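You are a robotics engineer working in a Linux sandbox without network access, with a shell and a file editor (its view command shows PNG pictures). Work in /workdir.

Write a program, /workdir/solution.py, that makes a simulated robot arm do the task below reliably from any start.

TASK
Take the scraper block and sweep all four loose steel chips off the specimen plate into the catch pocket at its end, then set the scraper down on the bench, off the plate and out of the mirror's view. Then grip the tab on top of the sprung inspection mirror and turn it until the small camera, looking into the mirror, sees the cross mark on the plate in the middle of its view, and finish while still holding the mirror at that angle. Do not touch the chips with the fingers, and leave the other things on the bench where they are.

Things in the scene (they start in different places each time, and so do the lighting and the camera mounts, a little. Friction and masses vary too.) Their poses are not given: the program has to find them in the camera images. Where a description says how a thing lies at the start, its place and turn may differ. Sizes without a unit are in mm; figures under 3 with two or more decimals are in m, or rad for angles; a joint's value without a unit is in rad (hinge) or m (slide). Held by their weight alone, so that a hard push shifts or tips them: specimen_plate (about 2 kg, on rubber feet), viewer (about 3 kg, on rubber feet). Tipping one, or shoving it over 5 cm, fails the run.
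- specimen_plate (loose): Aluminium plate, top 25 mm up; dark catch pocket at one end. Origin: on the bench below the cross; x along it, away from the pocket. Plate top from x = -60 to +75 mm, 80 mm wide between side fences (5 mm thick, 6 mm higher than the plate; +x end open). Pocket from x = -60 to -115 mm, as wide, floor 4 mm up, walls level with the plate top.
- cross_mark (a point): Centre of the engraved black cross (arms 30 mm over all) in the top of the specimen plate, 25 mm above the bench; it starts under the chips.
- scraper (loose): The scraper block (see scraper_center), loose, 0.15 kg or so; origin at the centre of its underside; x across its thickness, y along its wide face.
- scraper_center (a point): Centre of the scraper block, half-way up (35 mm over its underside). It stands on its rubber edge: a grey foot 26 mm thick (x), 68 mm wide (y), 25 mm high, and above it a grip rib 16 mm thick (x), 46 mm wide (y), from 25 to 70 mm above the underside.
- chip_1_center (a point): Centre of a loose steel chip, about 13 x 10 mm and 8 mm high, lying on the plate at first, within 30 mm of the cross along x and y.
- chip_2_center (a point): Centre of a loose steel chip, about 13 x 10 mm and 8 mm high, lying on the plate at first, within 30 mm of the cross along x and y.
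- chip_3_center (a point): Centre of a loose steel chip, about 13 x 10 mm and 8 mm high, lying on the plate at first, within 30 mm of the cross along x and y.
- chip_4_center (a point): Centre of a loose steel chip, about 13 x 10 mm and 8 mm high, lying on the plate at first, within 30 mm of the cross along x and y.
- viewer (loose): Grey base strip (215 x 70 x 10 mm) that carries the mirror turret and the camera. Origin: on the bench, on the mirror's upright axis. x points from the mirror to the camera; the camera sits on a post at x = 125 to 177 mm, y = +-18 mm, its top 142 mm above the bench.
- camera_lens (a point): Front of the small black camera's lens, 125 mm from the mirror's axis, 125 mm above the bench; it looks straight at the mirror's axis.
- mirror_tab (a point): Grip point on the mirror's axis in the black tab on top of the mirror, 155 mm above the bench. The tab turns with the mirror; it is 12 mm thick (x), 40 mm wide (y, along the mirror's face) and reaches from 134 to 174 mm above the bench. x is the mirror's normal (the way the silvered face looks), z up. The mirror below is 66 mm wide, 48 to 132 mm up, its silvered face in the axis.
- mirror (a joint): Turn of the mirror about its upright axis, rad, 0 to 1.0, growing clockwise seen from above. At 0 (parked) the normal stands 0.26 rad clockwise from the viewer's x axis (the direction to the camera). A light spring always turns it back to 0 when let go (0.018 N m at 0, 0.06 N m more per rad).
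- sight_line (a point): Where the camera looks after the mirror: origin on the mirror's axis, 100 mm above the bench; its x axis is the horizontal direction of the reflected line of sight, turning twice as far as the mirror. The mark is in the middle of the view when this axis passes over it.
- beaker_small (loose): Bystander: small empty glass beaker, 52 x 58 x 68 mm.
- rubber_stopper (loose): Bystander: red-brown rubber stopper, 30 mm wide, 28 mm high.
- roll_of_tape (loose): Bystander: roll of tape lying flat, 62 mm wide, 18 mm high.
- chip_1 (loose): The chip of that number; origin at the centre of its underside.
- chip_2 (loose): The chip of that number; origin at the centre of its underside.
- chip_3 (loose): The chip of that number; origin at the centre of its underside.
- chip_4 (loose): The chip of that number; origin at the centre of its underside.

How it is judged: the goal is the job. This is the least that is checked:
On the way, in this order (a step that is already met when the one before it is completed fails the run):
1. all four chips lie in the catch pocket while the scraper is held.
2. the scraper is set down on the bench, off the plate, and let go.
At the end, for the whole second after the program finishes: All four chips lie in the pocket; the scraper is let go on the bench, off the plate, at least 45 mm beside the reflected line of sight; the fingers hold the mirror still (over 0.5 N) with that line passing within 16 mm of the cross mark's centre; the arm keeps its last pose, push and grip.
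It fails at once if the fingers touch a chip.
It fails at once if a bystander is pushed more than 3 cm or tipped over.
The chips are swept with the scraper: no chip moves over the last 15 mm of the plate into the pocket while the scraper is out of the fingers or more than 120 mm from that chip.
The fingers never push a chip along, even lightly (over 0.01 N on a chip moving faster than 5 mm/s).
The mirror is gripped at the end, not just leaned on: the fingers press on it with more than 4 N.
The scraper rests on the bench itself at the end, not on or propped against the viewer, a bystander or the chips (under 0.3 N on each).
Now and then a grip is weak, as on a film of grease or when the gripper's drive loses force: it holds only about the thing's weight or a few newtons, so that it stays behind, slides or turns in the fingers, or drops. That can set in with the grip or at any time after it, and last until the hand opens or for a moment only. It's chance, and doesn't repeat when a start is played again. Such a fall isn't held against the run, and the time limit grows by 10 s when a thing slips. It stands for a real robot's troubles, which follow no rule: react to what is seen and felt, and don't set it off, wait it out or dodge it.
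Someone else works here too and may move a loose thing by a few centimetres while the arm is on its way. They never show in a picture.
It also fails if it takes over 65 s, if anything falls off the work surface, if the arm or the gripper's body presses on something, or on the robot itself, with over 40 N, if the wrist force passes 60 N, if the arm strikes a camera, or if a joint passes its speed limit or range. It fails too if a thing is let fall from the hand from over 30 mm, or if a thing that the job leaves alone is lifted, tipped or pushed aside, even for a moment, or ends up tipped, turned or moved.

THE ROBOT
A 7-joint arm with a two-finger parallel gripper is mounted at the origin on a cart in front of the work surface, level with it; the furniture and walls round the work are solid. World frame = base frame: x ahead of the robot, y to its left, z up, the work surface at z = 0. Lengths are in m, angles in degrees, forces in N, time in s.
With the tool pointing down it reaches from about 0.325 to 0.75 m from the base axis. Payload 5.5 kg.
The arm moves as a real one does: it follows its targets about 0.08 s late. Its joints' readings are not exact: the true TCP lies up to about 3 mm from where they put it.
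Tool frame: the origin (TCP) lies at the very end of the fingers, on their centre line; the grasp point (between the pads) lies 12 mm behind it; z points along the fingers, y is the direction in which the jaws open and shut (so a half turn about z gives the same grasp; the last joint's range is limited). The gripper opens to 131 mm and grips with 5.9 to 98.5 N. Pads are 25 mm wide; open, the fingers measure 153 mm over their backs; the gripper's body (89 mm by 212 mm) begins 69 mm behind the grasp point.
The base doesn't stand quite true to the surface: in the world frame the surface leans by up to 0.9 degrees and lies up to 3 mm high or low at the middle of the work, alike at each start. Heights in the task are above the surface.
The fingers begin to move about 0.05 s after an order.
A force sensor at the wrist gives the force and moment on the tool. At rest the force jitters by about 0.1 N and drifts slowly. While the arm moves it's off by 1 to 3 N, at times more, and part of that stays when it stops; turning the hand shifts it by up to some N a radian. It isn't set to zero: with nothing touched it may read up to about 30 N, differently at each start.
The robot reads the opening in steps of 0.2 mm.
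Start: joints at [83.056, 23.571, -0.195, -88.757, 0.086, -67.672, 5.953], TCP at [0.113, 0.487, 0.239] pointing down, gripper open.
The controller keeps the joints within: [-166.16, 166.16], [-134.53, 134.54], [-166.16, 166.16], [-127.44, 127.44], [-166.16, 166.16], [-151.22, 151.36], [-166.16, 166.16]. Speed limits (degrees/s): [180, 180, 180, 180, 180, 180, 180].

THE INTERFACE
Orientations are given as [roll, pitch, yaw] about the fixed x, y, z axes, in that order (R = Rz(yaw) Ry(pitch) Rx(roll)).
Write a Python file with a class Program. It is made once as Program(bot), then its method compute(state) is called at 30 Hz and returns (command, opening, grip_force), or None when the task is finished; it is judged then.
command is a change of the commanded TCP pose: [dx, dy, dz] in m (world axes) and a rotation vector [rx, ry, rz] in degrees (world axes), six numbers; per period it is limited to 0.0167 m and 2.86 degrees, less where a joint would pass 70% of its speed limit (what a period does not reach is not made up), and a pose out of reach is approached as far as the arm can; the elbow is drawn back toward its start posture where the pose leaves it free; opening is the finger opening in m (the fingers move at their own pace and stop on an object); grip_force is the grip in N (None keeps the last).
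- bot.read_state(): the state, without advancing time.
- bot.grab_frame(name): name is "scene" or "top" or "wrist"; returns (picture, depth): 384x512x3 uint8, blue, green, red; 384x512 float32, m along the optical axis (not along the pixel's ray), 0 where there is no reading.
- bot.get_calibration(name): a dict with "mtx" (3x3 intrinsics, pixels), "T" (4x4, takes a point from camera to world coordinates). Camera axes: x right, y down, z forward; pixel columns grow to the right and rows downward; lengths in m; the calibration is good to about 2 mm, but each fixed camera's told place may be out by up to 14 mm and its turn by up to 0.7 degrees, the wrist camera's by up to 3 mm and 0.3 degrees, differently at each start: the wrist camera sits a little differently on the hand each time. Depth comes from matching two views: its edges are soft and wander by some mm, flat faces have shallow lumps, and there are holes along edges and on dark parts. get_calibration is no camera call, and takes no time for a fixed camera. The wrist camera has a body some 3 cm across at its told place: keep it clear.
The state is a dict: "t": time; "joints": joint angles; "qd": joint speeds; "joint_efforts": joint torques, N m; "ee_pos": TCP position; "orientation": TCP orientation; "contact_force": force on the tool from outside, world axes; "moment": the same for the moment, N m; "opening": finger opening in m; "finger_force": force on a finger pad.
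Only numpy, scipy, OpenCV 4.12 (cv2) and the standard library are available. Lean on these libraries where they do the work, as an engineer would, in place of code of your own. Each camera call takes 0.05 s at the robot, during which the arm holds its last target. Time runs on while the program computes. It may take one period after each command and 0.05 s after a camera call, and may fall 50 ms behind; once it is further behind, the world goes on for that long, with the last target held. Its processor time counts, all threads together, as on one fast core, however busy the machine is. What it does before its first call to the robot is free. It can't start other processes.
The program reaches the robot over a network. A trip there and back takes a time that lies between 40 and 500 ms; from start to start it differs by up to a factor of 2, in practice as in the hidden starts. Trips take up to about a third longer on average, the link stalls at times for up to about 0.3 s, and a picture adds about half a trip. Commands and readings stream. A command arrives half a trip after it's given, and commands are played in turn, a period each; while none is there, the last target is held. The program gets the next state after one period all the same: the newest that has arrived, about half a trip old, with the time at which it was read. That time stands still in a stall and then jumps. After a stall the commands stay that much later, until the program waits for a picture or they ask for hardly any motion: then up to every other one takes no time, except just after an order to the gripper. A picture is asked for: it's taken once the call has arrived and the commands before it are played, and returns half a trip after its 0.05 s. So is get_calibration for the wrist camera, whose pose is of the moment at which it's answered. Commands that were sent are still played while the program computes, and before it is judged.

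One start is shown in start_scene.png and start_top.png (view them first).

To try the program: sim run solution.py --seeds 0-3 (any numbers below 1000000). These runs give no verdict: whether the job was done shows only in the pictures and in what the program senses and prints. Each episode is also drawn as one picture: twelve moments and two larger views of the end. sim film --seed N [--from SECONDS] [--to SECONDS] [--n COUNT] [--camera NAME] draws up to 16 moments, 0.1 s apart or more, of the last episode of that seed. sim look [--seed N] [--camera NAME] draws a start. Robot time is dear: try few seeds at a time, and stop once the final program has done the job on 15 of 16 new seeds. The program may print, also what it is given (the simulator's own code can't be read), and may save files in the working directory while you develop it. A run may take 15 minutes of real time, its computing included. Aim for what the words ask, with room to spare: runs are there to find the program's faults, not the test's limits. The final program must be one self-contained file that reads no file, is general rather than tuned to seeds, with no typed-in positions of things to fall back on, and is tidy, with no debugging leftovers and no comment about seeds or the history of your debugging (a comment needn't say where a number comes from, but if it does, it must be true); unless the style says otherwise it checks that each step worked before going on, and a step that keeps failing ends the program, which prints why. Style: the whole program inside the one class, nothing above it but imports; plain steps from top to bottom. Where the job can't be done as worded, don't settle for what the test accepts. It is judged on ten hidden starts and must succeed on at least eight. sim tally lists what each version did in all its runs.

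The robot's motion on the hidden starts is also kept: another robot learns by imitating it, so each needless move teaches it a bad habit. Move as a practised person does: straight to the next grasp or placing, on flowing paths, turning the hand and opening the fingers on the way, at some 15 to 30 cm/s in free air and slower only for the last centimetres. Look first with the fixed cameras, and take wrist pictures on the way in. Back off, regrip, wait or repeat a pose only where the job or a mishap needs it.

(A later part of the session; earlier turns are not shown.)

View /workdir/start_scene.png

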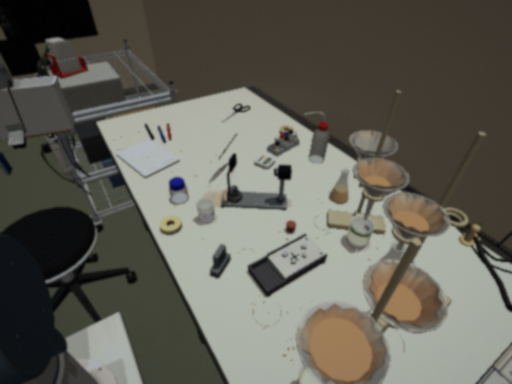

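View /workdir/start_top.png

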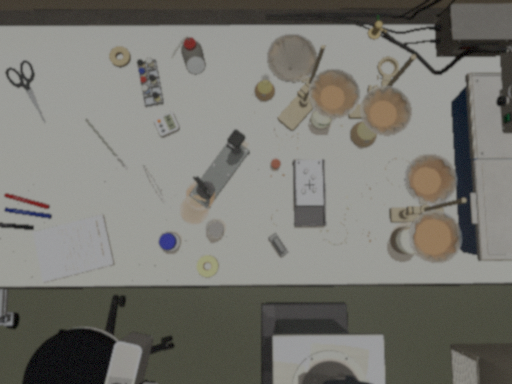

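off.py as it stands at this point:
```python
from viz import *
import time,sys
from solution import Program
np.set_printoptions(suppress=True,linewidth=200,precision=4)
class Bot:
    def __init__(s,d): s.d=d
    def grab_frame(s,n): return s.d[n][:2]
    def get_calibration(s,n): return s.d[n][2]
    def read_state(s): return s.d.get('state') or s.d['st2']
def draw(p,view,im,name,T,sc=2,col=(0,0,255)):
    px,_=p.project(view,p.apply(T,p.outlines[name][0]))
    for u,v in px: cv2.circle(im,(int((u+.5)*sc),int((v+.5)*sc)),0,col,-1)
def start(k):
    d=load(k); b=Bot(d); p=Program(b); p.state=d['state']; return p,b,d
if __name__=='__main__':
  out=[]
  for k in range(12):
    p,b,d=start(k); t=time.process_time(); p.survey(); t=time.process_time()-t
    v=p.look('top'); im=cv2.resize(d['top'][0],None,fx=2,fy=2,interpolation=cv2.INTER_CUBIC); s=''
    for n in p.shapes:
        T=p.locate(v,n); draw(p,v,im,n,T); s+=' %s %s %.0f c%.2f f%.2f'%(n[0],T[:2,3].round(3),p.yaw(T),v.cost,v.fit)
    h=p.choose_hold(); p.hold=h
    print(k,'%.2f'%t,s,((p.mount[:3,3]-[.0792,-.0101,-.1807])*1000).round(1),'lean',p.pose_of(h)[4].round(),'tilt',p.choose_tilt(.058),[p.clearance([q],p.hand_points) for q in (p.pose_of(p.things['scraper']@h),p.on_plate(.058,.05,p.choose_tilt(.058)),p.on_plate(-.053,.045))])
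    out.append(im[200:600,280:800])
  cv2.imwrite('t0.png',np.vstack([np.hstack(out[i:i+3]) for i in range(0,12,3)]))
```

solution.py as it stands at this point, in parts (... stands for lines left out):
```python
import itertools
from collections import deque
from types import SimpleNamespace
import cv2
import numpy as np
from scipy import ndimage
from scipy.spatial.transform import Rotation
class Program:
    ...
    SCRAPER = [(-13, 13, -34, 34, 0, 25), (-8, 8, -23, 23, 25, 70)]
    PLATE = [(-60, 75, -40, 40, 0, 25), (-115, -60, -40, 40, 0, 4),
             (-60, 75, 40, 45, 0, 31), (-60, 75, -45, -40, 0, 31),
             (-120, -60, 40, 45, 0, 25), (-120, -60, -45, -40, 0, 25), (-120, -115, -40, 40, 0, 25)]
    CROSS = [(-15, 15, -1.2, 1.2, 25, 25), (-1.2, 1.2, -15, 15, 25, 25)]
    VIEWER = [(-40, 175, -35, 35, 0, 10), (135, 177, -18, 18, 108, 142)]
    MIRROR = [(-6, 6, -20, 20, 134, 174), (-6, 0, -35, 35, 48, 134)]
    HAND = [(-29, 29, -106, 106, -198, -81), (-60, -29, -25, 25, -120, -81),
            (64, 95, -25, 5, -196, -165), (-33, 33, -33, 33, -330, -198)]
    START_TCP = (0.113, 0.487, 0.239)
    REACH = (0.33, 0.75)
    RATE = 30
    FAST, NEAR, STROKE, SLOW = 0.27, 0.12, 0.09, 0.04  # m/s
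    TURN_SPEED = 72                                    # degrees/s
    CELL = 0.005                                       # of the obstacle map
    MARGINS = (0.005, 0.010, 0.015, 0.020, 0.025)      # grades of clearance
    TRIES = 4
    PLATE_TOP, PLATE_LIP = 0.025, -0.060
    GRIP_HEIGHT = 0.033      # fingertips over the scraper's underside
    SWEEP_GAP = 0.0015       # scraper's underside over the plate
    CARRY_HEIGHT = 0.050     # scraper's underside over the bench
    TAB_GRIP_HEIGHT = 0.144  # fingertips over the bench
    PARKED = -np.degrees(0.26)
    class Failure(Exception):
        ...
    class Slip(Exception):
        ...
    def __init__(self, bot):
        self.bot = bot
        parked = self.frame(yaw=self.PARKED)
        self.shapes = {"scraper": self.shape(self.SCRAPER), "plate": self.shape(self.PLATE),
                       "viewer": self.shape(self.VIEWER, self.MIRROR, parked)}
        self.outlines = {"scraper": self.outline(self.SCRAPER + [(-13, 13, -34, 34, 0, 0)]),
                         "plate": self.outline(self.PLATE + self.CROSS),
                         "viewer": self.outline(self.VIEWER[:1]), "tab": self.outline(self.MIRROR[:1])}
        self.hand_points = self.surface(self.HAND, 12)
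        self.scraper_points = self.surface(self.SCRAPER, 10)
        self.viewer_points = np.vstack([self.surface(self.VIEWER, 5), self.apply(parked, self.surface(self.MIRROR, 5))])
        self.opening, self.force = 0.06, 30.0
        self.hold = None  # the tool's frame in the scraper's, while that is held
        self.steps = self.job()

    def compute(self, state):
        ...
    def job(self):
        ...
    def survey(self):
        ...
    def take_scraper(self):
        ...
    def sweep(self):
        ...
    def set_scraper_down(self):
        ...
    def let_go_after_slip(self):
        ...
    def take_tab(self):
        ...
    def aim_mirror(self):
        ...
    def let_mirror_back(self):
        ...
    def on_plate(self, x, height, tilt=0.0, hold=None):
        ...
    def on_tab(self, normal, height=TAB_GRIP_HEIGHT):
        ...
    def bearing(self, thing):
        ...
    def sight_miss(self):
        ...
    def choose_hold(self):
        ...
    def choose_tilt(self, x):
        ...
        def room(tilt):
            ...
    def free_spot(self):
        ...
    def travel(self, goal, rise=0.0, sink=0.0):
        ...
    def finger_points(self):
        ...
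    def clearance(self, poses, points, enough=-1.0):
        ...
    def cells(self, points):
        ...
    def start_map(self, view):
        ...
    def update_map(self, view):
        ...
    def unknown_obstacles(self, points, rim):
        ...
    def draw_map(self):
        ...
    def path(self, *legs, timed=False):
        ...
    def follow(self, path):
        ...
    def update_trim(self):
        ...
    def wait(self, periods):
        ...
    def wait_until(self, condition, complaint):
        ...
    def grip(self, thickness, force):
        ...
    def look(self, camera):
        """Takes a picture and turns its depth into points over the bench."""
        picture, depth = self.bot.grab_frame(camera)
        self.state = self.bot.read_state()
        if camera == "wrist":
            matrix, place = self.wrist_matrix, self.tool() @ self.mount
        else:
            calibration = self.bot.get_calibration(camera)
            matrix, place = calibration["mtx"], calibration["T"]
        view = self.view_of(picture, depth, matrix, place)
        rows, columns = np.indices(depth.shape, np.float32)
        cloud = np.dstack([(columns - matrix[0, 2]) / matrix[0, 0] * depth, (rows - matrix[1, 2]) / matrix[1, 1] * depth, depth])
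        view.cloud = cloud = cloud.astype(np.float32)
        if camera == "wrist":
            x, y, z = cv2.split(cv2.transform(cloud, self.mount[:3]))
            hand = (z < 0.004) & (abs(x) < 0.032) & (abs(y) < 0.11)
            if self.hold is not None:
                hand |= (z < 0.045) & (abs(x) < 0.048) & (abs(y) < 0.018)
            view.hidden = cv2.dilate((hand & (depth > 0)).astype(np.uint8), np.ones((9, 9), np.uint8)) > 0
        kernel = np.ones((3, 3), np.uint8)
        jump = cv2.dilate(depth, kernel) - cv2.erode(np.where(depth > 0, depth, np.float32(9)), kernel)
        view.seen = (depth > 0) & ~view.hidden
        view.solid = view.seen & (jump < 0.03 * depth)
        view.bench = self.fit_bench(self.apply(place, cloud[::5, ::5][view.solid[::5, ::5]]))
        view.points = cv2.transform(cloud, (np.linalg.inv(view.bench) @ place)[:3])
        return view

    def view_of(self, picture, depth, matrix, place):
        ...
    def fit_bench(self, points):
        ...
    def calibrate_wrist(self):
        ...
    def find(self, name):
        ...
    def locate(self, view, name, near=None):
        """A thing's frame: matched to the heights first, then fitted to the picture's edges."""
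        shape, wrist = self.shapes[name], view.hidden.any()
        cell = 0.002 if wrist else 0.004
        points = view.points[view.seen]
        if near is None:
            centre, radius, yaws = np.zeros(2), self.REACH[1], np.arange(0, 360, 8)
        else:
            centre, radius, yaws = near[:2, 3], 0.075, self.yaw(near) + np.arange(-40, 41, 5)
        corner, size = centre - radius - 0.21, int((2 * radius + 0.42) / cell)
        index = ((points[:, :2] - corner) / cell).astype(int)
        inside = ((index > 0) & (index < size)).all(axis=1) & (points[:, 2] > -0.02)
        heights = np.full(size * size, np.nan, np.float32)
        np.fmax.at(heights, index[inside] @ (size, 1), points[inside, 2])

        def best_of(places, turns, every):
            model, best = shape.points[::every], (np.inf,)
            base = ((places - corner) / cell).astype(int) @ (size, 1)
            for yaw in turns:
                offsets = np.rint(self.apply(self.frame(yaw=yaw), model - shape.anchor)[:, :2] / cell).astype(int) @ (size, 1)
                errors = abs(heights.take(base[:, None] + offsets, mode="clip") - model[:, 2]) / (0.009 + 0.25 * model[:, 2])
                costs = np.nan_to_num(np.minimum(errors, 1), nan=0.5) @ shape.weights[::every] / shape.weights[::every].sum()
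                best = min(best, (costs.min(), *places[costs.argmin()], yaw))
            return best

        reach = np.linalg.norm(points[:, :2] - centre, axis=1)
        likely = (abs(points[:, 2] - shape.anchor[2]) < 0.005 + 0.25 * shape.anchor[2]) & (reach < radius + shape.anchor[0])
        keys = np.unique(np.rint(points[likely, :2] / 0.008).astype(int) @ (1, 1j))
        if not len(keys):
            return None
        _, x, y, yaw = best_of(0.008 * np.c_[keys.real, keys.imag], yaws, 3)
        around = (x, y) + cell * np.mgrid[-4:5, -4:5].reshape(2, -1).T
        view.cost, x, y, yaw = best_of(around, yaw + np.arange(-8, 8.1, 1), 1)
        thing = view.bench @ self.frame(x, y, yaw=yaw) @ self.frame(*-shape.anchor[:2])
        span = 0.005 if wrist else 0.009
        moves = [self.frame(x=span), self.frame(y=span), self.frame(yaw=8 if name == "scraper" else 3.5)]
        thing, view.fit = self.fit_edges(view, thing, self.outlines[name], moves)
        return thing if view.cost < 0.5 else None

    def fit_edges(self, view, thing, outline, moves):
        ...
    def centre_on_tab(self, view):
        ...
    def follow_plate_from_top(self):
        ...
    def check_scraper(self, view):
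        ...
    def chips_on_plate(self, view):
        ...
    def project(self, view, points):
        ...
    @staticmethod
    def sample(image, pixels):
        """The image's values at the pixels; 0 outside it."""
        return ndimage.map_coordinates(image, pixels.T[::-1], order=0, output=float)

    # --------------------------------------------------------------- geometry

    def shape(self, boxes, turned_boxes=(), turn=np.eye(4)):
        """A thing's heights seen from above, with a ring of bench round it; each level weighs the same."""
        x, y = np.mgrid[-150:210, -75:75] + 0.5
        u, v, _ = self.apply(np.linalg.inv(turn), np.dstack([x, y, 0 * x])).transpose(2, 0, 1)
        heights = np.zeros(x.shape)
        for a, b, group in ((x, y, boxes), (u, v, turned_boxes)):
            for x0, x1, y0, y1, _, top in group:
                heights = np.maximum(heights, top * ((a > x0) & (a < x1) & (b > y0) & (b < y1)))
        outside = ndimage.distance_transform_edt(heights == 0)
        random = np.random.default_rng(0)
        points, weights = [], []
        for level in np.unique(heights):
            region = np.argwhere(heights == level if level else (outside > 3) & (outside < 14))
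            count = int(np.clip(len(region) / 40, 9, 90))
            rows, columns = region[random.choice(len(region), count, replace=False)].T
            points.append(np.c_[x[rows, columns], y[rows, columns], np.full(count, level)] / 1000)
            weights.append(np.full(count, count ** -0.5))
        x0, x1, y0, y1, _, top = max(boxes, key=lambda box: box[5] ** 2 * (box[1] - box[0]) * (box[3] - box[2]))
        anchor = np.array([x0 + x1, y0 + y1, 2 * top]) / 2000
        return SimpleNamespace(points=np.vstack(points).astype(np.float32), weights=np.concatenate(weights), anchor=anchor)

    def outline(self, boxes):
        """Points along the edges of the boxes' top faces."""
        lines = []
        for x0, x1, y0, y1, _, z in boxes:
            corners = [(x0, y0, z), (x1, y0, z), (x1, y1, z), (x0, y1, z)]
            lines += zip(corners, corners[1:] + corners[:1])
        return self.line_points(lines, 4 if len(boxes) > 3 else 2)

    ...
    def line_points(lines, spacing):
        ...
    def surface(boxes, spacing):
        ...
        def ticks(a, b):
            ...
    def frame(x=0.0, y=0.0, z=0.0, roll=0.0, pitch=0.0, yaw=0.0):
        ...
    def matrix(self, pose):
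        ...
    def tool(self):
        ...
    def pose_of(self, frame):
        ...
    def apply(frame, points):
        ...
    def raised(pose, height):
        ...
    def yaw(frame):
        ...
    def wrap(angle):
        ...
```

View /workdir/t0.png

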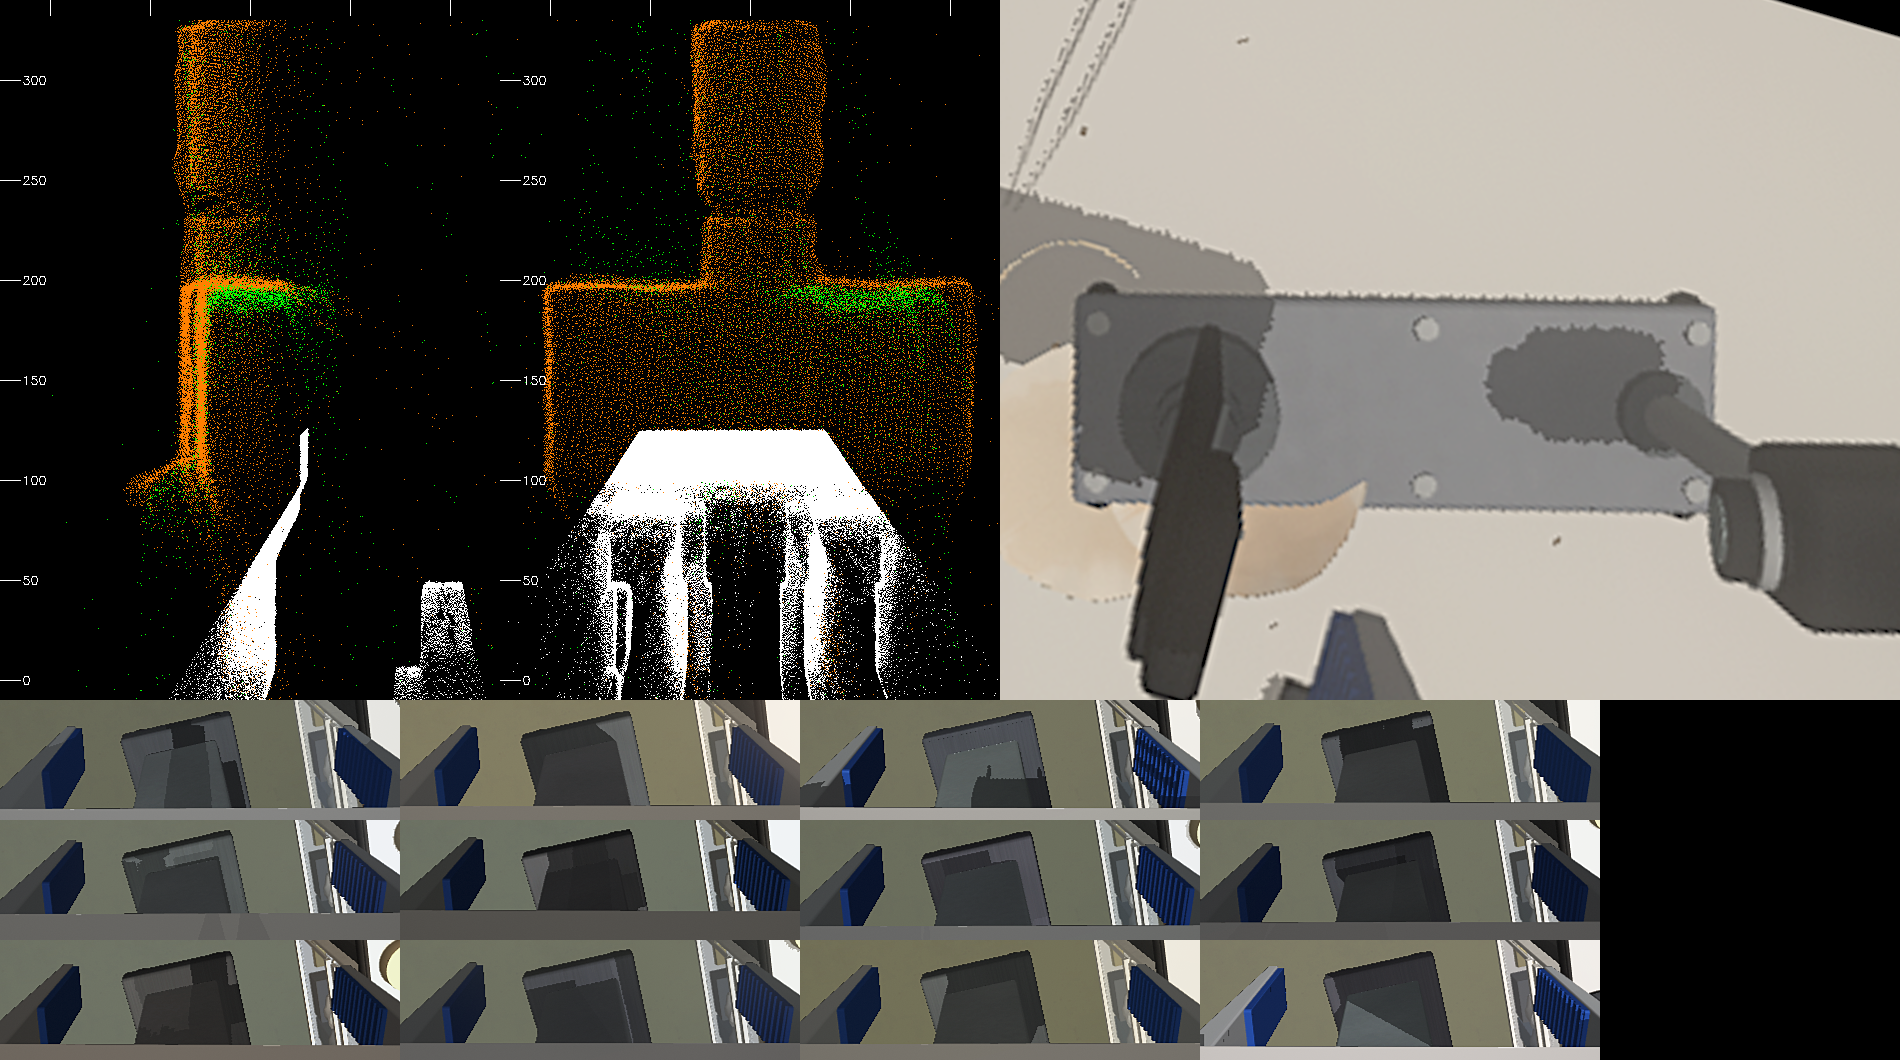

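```bash
cd /workdir; cat > m.py <<'E'
from off import *
out=[]
for k in (0,1,3,6):
    p,b,d=start(k); v=p.look('top'); print(v.bench)
    out.append(cv2.resize(hcol(v.points[...,2],v.solid*1,-.02,.08)[60:330,120:420],None,fx=3,fy=3,interpolation=0))
print(p.shapes['plate'].anchor,np.unique(p.shapes['plate'].points[:,2],return_counts=True))
cv2.imwrite('t0.png',np.vstack([np.hstack(out[:2]),np.hstack(out[2:])]))
E
python3 m.py
```

View /workdir/t0.png

```text
[[ 0.9999  0.      0.0157  0.    ]
 [ 0.      1.     -0.0026  0.    ]
 [-0.0157  0.0026  0.9999  0.0104]
 [ 0.      0.      0.      1.    ]]
[[ 0.9999  0.0002  0.015   0.    ]
 [ 0.      0.9999 -0.0111  0.    ]
 [-0.015   0.0111  0.9998 -0.0027]
 [ 0.      0.      0.      1.    ]]
[[ 0.9999 -0.0001  0.0152  0.    ]
 [ 0.      1.      0.0074  0.    ]
 [-0.0152 -0.0074  0.9999  0.016 ]
 [ 0.      0.      0.      1.    ]]
[[ 1.     -0.      0.0086  0.    ]
 [-0.      1.      0.0056  0.    ]
 [-0.0086 -0.0056  0.9999  0.0067]
 [ 0.      0.      0.      1.    ]]
[0.0075 0.     0.025 ] (array([0.   , 0.004, 0.025, 0.031], dtype=float32), array([90, 90, 90, 33]))
```

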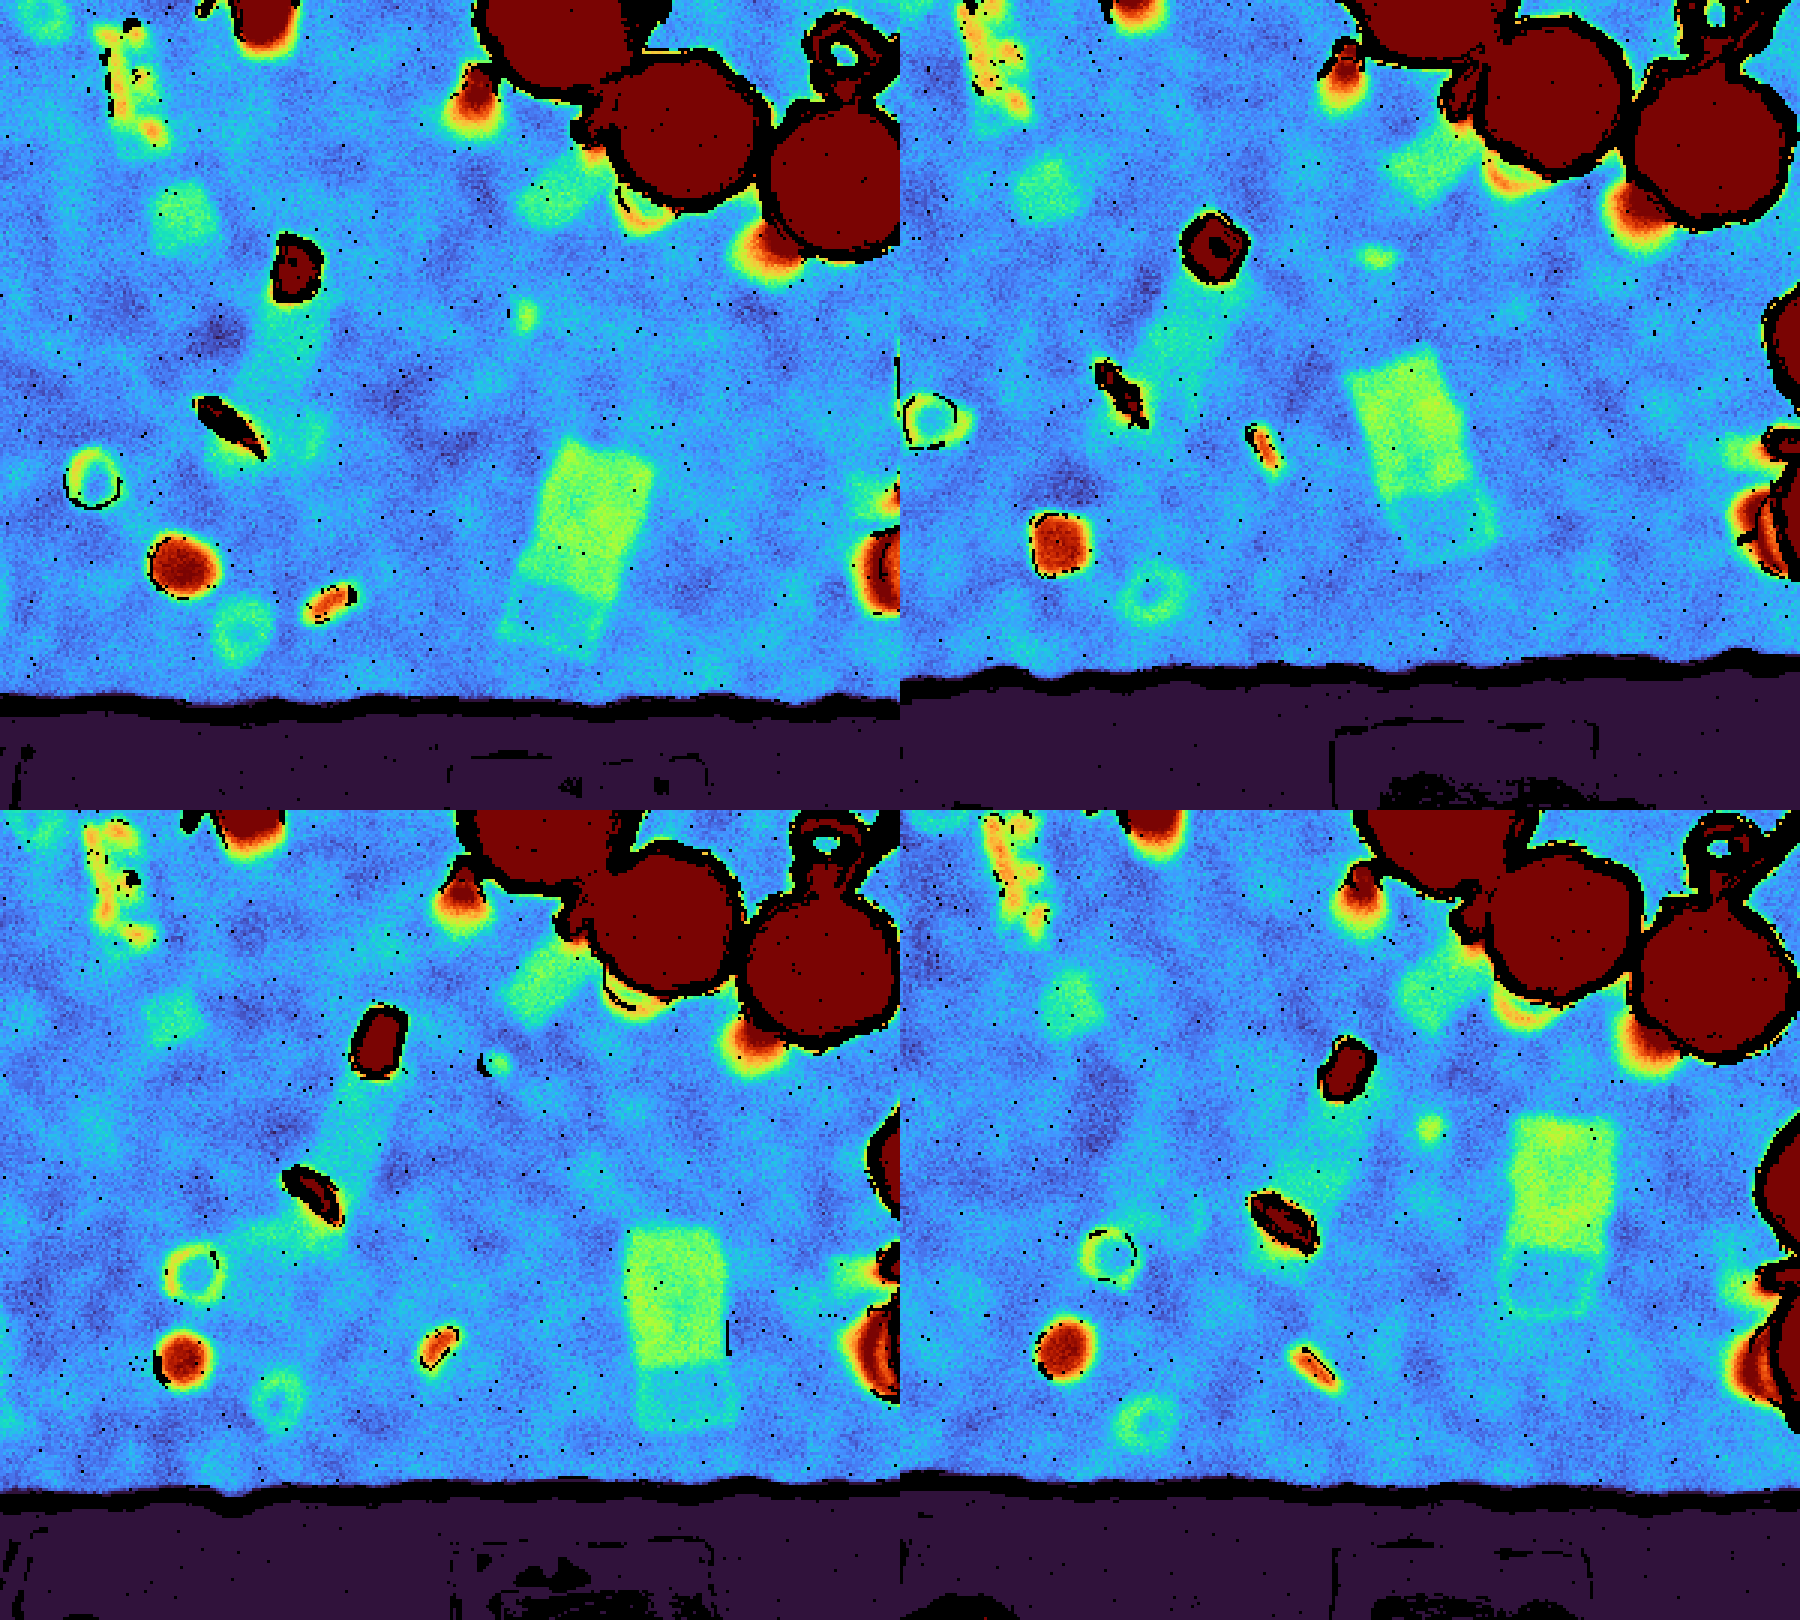

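```bash
cd /workdir; python3 - <<'E'
s=open('solution.py').read()
def rep(a,b):
    global s
    assert s.count(a)==1,a
    s=s.replace(a,b)
rep('''        self.shapes = {"scraper": self.shape(self.SCRAPER), "plate": self.shape(self.PLATE),
                       "viewer": self.shape(self.VIEWER, self.MIRROR, parked)}''','''        self.shapes = {"scraper": self.shape(self.SCRAPER), "plate": self.shape(self.PLATE, dark=[4]),
                       "viewer": self.shape(self.VIEWER, self.MIRROR, dark=[142, 174])}''')
a=s.index('    def shape('); b=s.index('    def outline(')
s=s[:a]+'''    def shape(self, boxes, parked_boxes=(), dark=()):
        """A thing's heights from above, with a ring of bench round it; `dark` lists its dark levels."""
        x, y = np.mgrid[-150:210, -75:75] + 0.5
        u, v, _ = self.apply(self.frame(yaw=-self.PARKED), np.dstack([x, y, 0 * x])).transpose(2, 0, 1)
        heights = np.zeros(x.shape)
        for a, b, group in ((x, y, boxes), (u, v, parked_boxes)):
            for x0, x1, y0, y1, _, top in group:
                heights = np.maximum(heights, top * ((a > x0) & (a < x1) & (b > y0) & (b < y1)))
        outside = ndimage.distance_transform_edt(heights == 0)
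        random, picks, weights = np.random.default_rng(0), [], []
        for level in np.unique(heights):
            region = np.argwhere(heights == level if level else (outside > 2) & (outside < 18))
            count = int(np.clip(len(region) / 30, 15, 120))
            picks.append(region[random.choice(len(region), count, replace=False)])
            weights.append(np.full(count, count ** -0.5))
        picks = tuple(np.vstack(picks).T)
        x0, x1, y0, y1, _, top = max(boxes, key=lambda box: box[5] ** 2 * (box[1] - box[0]) * (box[3] - box[2]))
        softened = {camera: ndimage.gaussian_filter(heights, blur)[picks].astype(np.float32) / 1000
                    for camera, blur in (("top", 5), ("wrist", 1.5))}
        return SimpleNamespace(points=np.c_[x[picks], y[picks], heights[picks]] / 1000, heights=softened,
                               dark=np.isin(heights[picks], dark), weights=np.concatenate(weights),
                               anchor=np.array([x0 + x1, y0 + y1, 2 * top]) / 2000)

'''+s[b:]
a=s.index('        shape, wrist = self.shapes'); b=s.index('        reach = np.linalg.norm(points[:, :2] - centre')
s=s[:a]+'''        shape, wrist = self.shapes[name], view.camera == "wrist"
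        cell, step = (0.002, 2) if wrist else (0.004, 1)
        seen = view.seen[::step, ::step]
        points, shades = view.points[::step, ::step][seen], view.shade[::step, ::step, 1][seen]
        if near is None:
            centre, radius, yaws = np.zeros(2), self.REACH[1], np.arange(0, 360, 8)
        else:
            centre, radius, yaws = near[:2, 3], 0.075, self.yaw(near) + np.arange(-40, 41, 5)
        corner, size = centre - radius - 0.21, int((2 * radius + 0.42) / cell)
        index = ((points[:, :2] - corner) / cell).astype(int)
        inside = np.flatnonzero(((index > 0) & (index < size)).all(axis=1))
        inside = inside[np.argsort(points[inside, 2])]  # the highest point of a cell is written last
        heights, light = np.full(size * size, np.nan, np.float32), np.zeros(size * size, np.float32)
        heights[index[inside] @ (size, 1)] = points[inside, 2]
        bench_shade = np.percentile(shades[abs(points[:, 2]) < 0.005], 70)
        light[index[inside] @ (size, 1)] = np.clip(2 + 4 * (shades[inside] - bench_shade), 0, 1)

        def best_of(places, turns, every):
            model, wanted, dark, weights = (a[::every] for a in (shape.points, shape.heights[view.camera], shape.dark, shape.weights))
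            base, best = ((places - corner) / cell).astype(int) @ (size, 1), (np.inf,)
            for yaw in turns:
                offsets = np.rint(self.apply(self.frame(yaw=yaw), model - shape.anchor)[:, :2] / cell).astype(int) @ (size, 1)
                errors = ((heights.take(base[:, None] + offsets, mode="clip") - wanted) / (0.009 + 0.3 * wanted)) ** 2
                errors = np.where(np.isnan(errors), 0.5, np.minimum(errors, 1))
                errors[:, dark] += light.take(base[:, None] + offsets[dark], mode="clip")
                costs = errors @ weights / weights.sum()
                best = min(best, (costs.min(), *places[costs.argmin()], yaw))
            return best

'''+s[b:]
rep("< 0.005 + 0.25 * shape.anchor[2])","< 0.3 * shape.anchor[2])")
rep("view = self.view_of(picture, depth, matrix, place)\n","view = self.view_of(picture, depth, matrix, place)\n        view.camera = camera\n")
open('solution.py','w').write(s)
E
OMP_NUM_THREADS=1 python3 off.py
```

View /workdir/t0.png

```text
0 0.26  s [0.395 0.312] -158 c0.17 f0.50 p [0.463 0.072] -21 c0.21 f0.53 v [0.549 0.403] -23 c0.34 f0.42 [ 0.7 -1.   0.9] lean 0.0 tilt 0 [0.025, 0.025, 0.025]
1 0.39  s [0.498 0.277] -56 c0.25 f0.52 p [0.505 0.135] 16 c0.15 f0.51 v [0.543 0.405] -34 c0.34 f0.51 [0.3 1.8 0.5] lean 0.0 tilt 0 [0.025, 0.025, 0.025]
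2 0.27  s [0.415 0.336] 145 c0.19 f0.49 p [ 0.473 -0.007] -17 c0.21 f0.53 v [0.514 0.218] -26 c0.31 f0.48 [ 1.3 -0.7 -0.3] lean 0.0 tilt 0 [0.025, 0.025, 0.025]
3 0.27  s [0.428 0.195] 46 c0.22 f0.39 p [ 0.467 -0.039] 3 c0.19 f0.55 v [0.568 0.309] -24 c0.35 f0.43 [-1.1 -0.2  1.6] lean 0.0 tilt 0 [0.025, 0.025, 0.025]
4 0.26  s [0.401 0.28 ] 147 c0.12 f0.45 p [0.532 0.089] -18 c0.15 f0.51 v [0.565 0.268] -21 c0.31 f0.38 [-1.4 -0.3 -2.4] lean 0.0 tilt 0 [0.025, 0.025, 0.025]
5 0.26  s [0.467 0.209] -126 c0.20 f0.42 p [0.528 0.042] -9 c0.16 f0.53 v [0.552 0.38 ] -23 c0.35 f0.44 [-3.  -0.9 -1. ] lean 0.0 tilt 0 [0.025, 0.025, 0.025]
6 0.29  s [0.405 0.204] -45 c0.17 f0.42 p [ 0.581 -0.031] -5 c0.21 f0.46 v [0.532 0.238] -22 c0.34 f0.36 [-0.8 -1.1  2.3] lean 0.0 tilt 0 [0.025, 0.0, 0.025]
7 0.27  s [0.528 0.227] -166 c0.18 f0.53 p [0.613 0.017] -11 c0.19 f0.53 v [0.549 0.361] -21 c0.30 f0.45 [-0.8  0.6  0.9] lean 0.0 tilt 0 [0.025, 0.0, 0.025]
8 0.28  s [0.438 0.216] 58 c0.23 f0.38 p [ 0.49 -0.  ] 11 c0.20 f0.54 v [0.525 0.306] -32 c0.31 f0.45 [-0.2  0.7  0.9] lean 16.0 tilt 0 [0.005, 0.025, 0.025]
9 0.26  s [0.448 0.212] -105 c0.23 f0.46 p [ 0.5   -0.085] 11 c0.18 f0.56 v [0.57  0.384] -30 c0.34 f0.43 [-1.1 -1.5  0.5] lean 8.0 tilt 0 [0.025, 0.025, 0.015]
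10 0.27  s [0.44 0.18] 96 c0.15 f0.45 p [ 0.519 -0.002] -15 c0.20 f0.49 v [0.553 0.383] -28 c0.33 f0.44 [ 0.8  1.8 -1.5] lean 0.0 tilt 0 [0.025, 0.025, 0.025]
11 0.25  s [0.308 0.286] -176 c0.18 f0.47 p [ 0.524 -0.032] -19 c0.18 f0.52 v [0.537 0.206] -24 c0.33 f0.48 [ 1.5 -1.3 -0.9] lean 0.0 tilt 15 [0.025, 0.025, 0.025]
```

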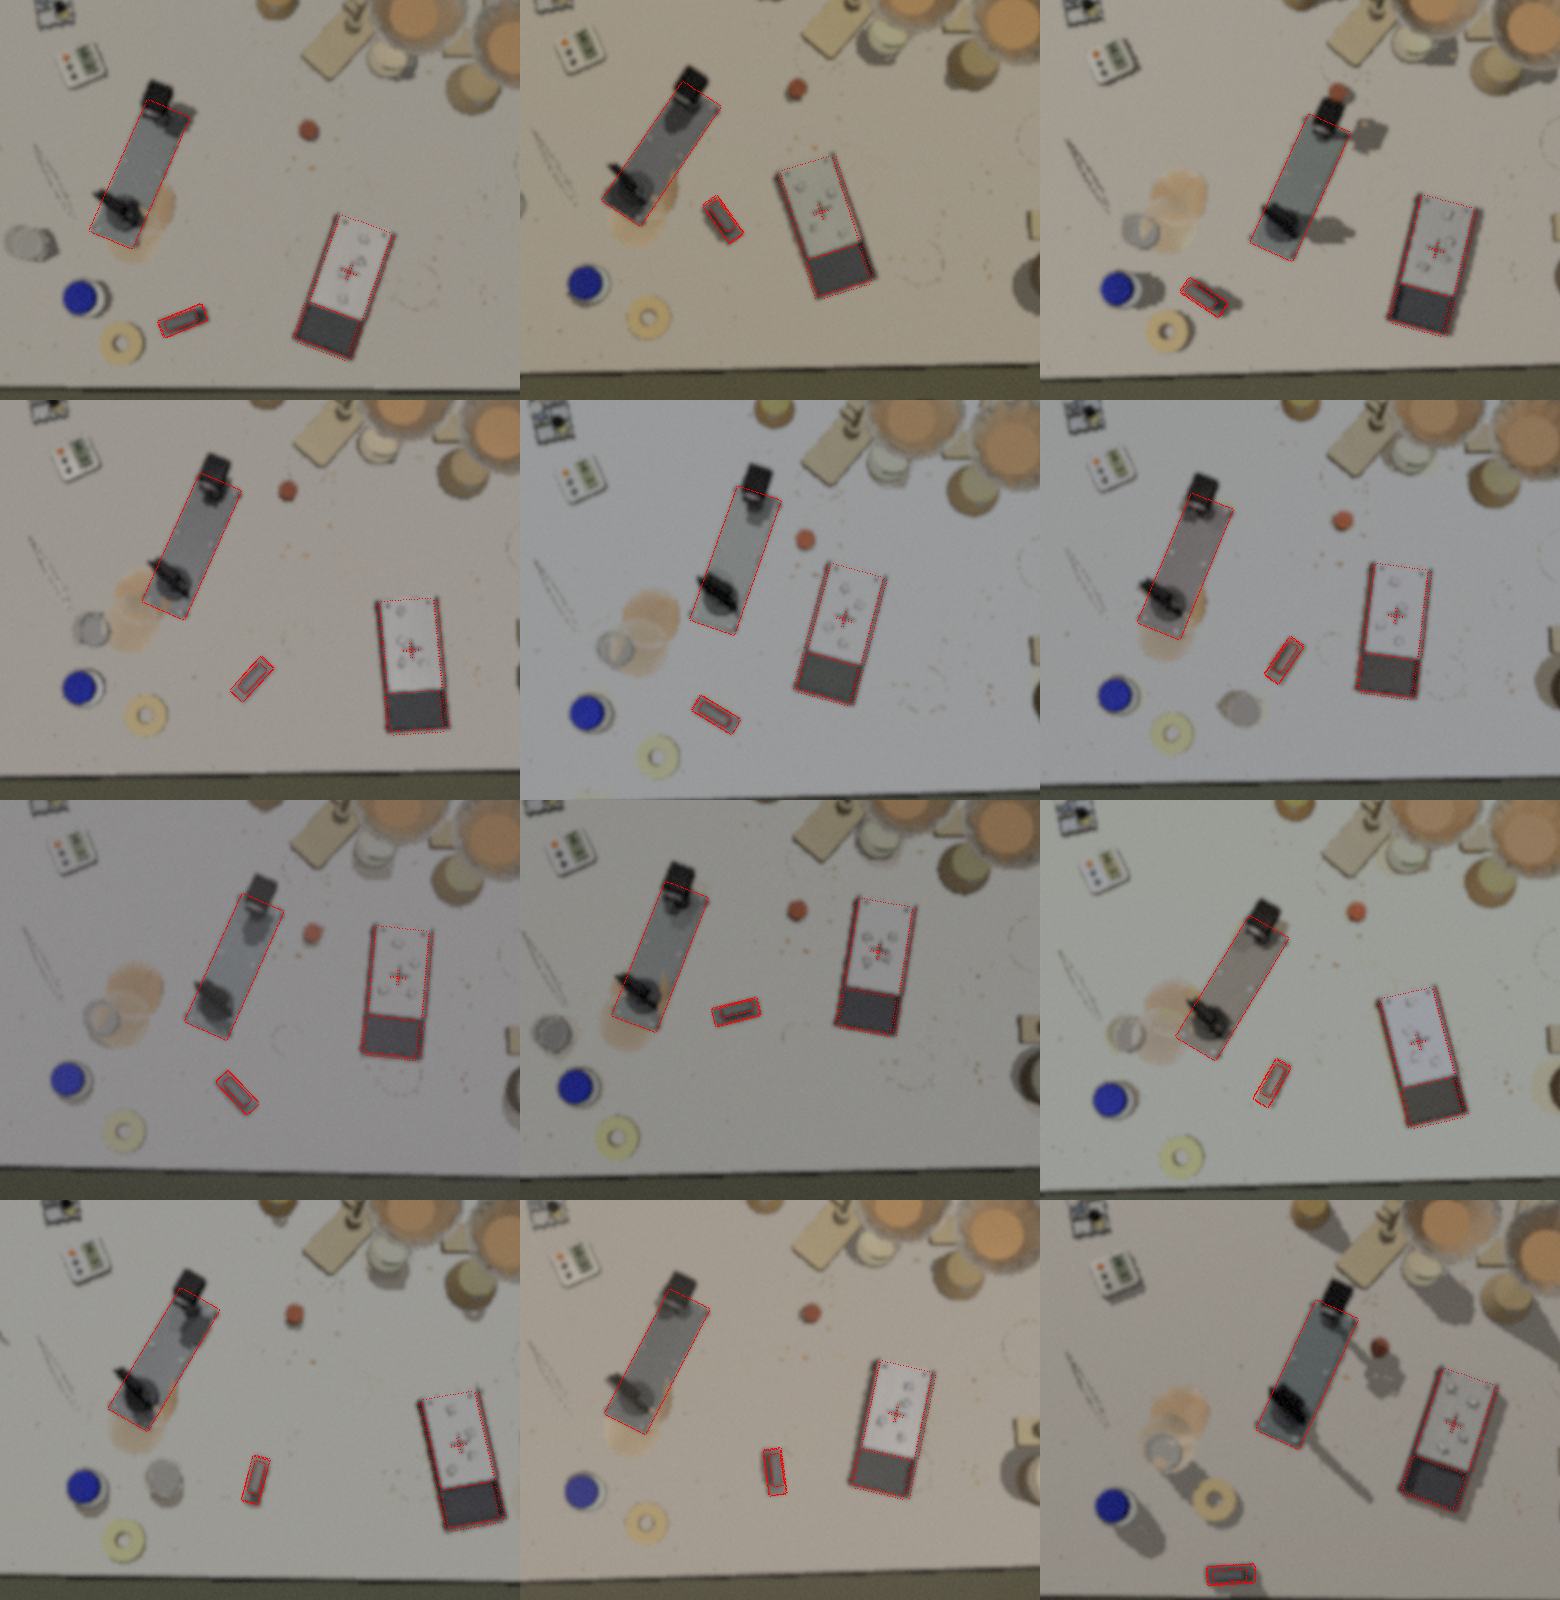

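```bash
cd /workdir; cat > m.py <<'E'
from off import *
out=[]
for k in (6,7,11):
    p,b,d=start(k); p.survey(); p.hold=p.choose_hold()
    im=np.zeros((700,640,3),np.uint8)
    def put(q,col): 
        q=q[(abs(q[:,1])<.035)&(q[:,0]>-.13)&(q[:,0]<.29)&(q[:,2]<.42)&(q[:,2]>-.02)]
        for x,_,z in q: cv2.circle(im,(int(200+x*1500),int(660-z*1500)),1,col,-1)
    for cam,col in (('top',(0,255,0)),('scene',(0,128,255))):
        v=p.look(cam); c=v.camera; v.camera='top'; T=p.locate(v,'plate',p.things['plate']); print(v.cost)
        put(p.apply(np.linalg.inv(T)@v.bench,v.points[v.seen]),col)
    for t,h,col in ((0,.027,(255,255,255)),(25,.05,(255,128,128))):
        put(p.apply(np.linalg.inv(p.things['plate'])@p.matrix(p.on_plate(.058,h,t)),p.hand_points),col)
    print([p.clearance([p.on_plate(.058,.05,t)],p.hand_points) for t in range(0,40,5)])
    out.append(im)
cv2.imwrite('t0.png',np.hstack(out))
E
python3 m.py
```

View /workdir/t0.png

```text
0.20612211076129736
0.22143211646518762
[0.0, 0.0, 0.0, 0.0, 0.015, 0.025, 0.025, 0.025]
0.19168110508443198
0.23180077814479447
[0.0, 0.0, 0.0, 0.0, 0.0, 0.01, 0.025, 0.025]
0.1811781067431674
0.2736762629950384
[0.0, 0.0, 0.01, 0.025, 0.025, 0.025, 0.025, 0.025]
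```

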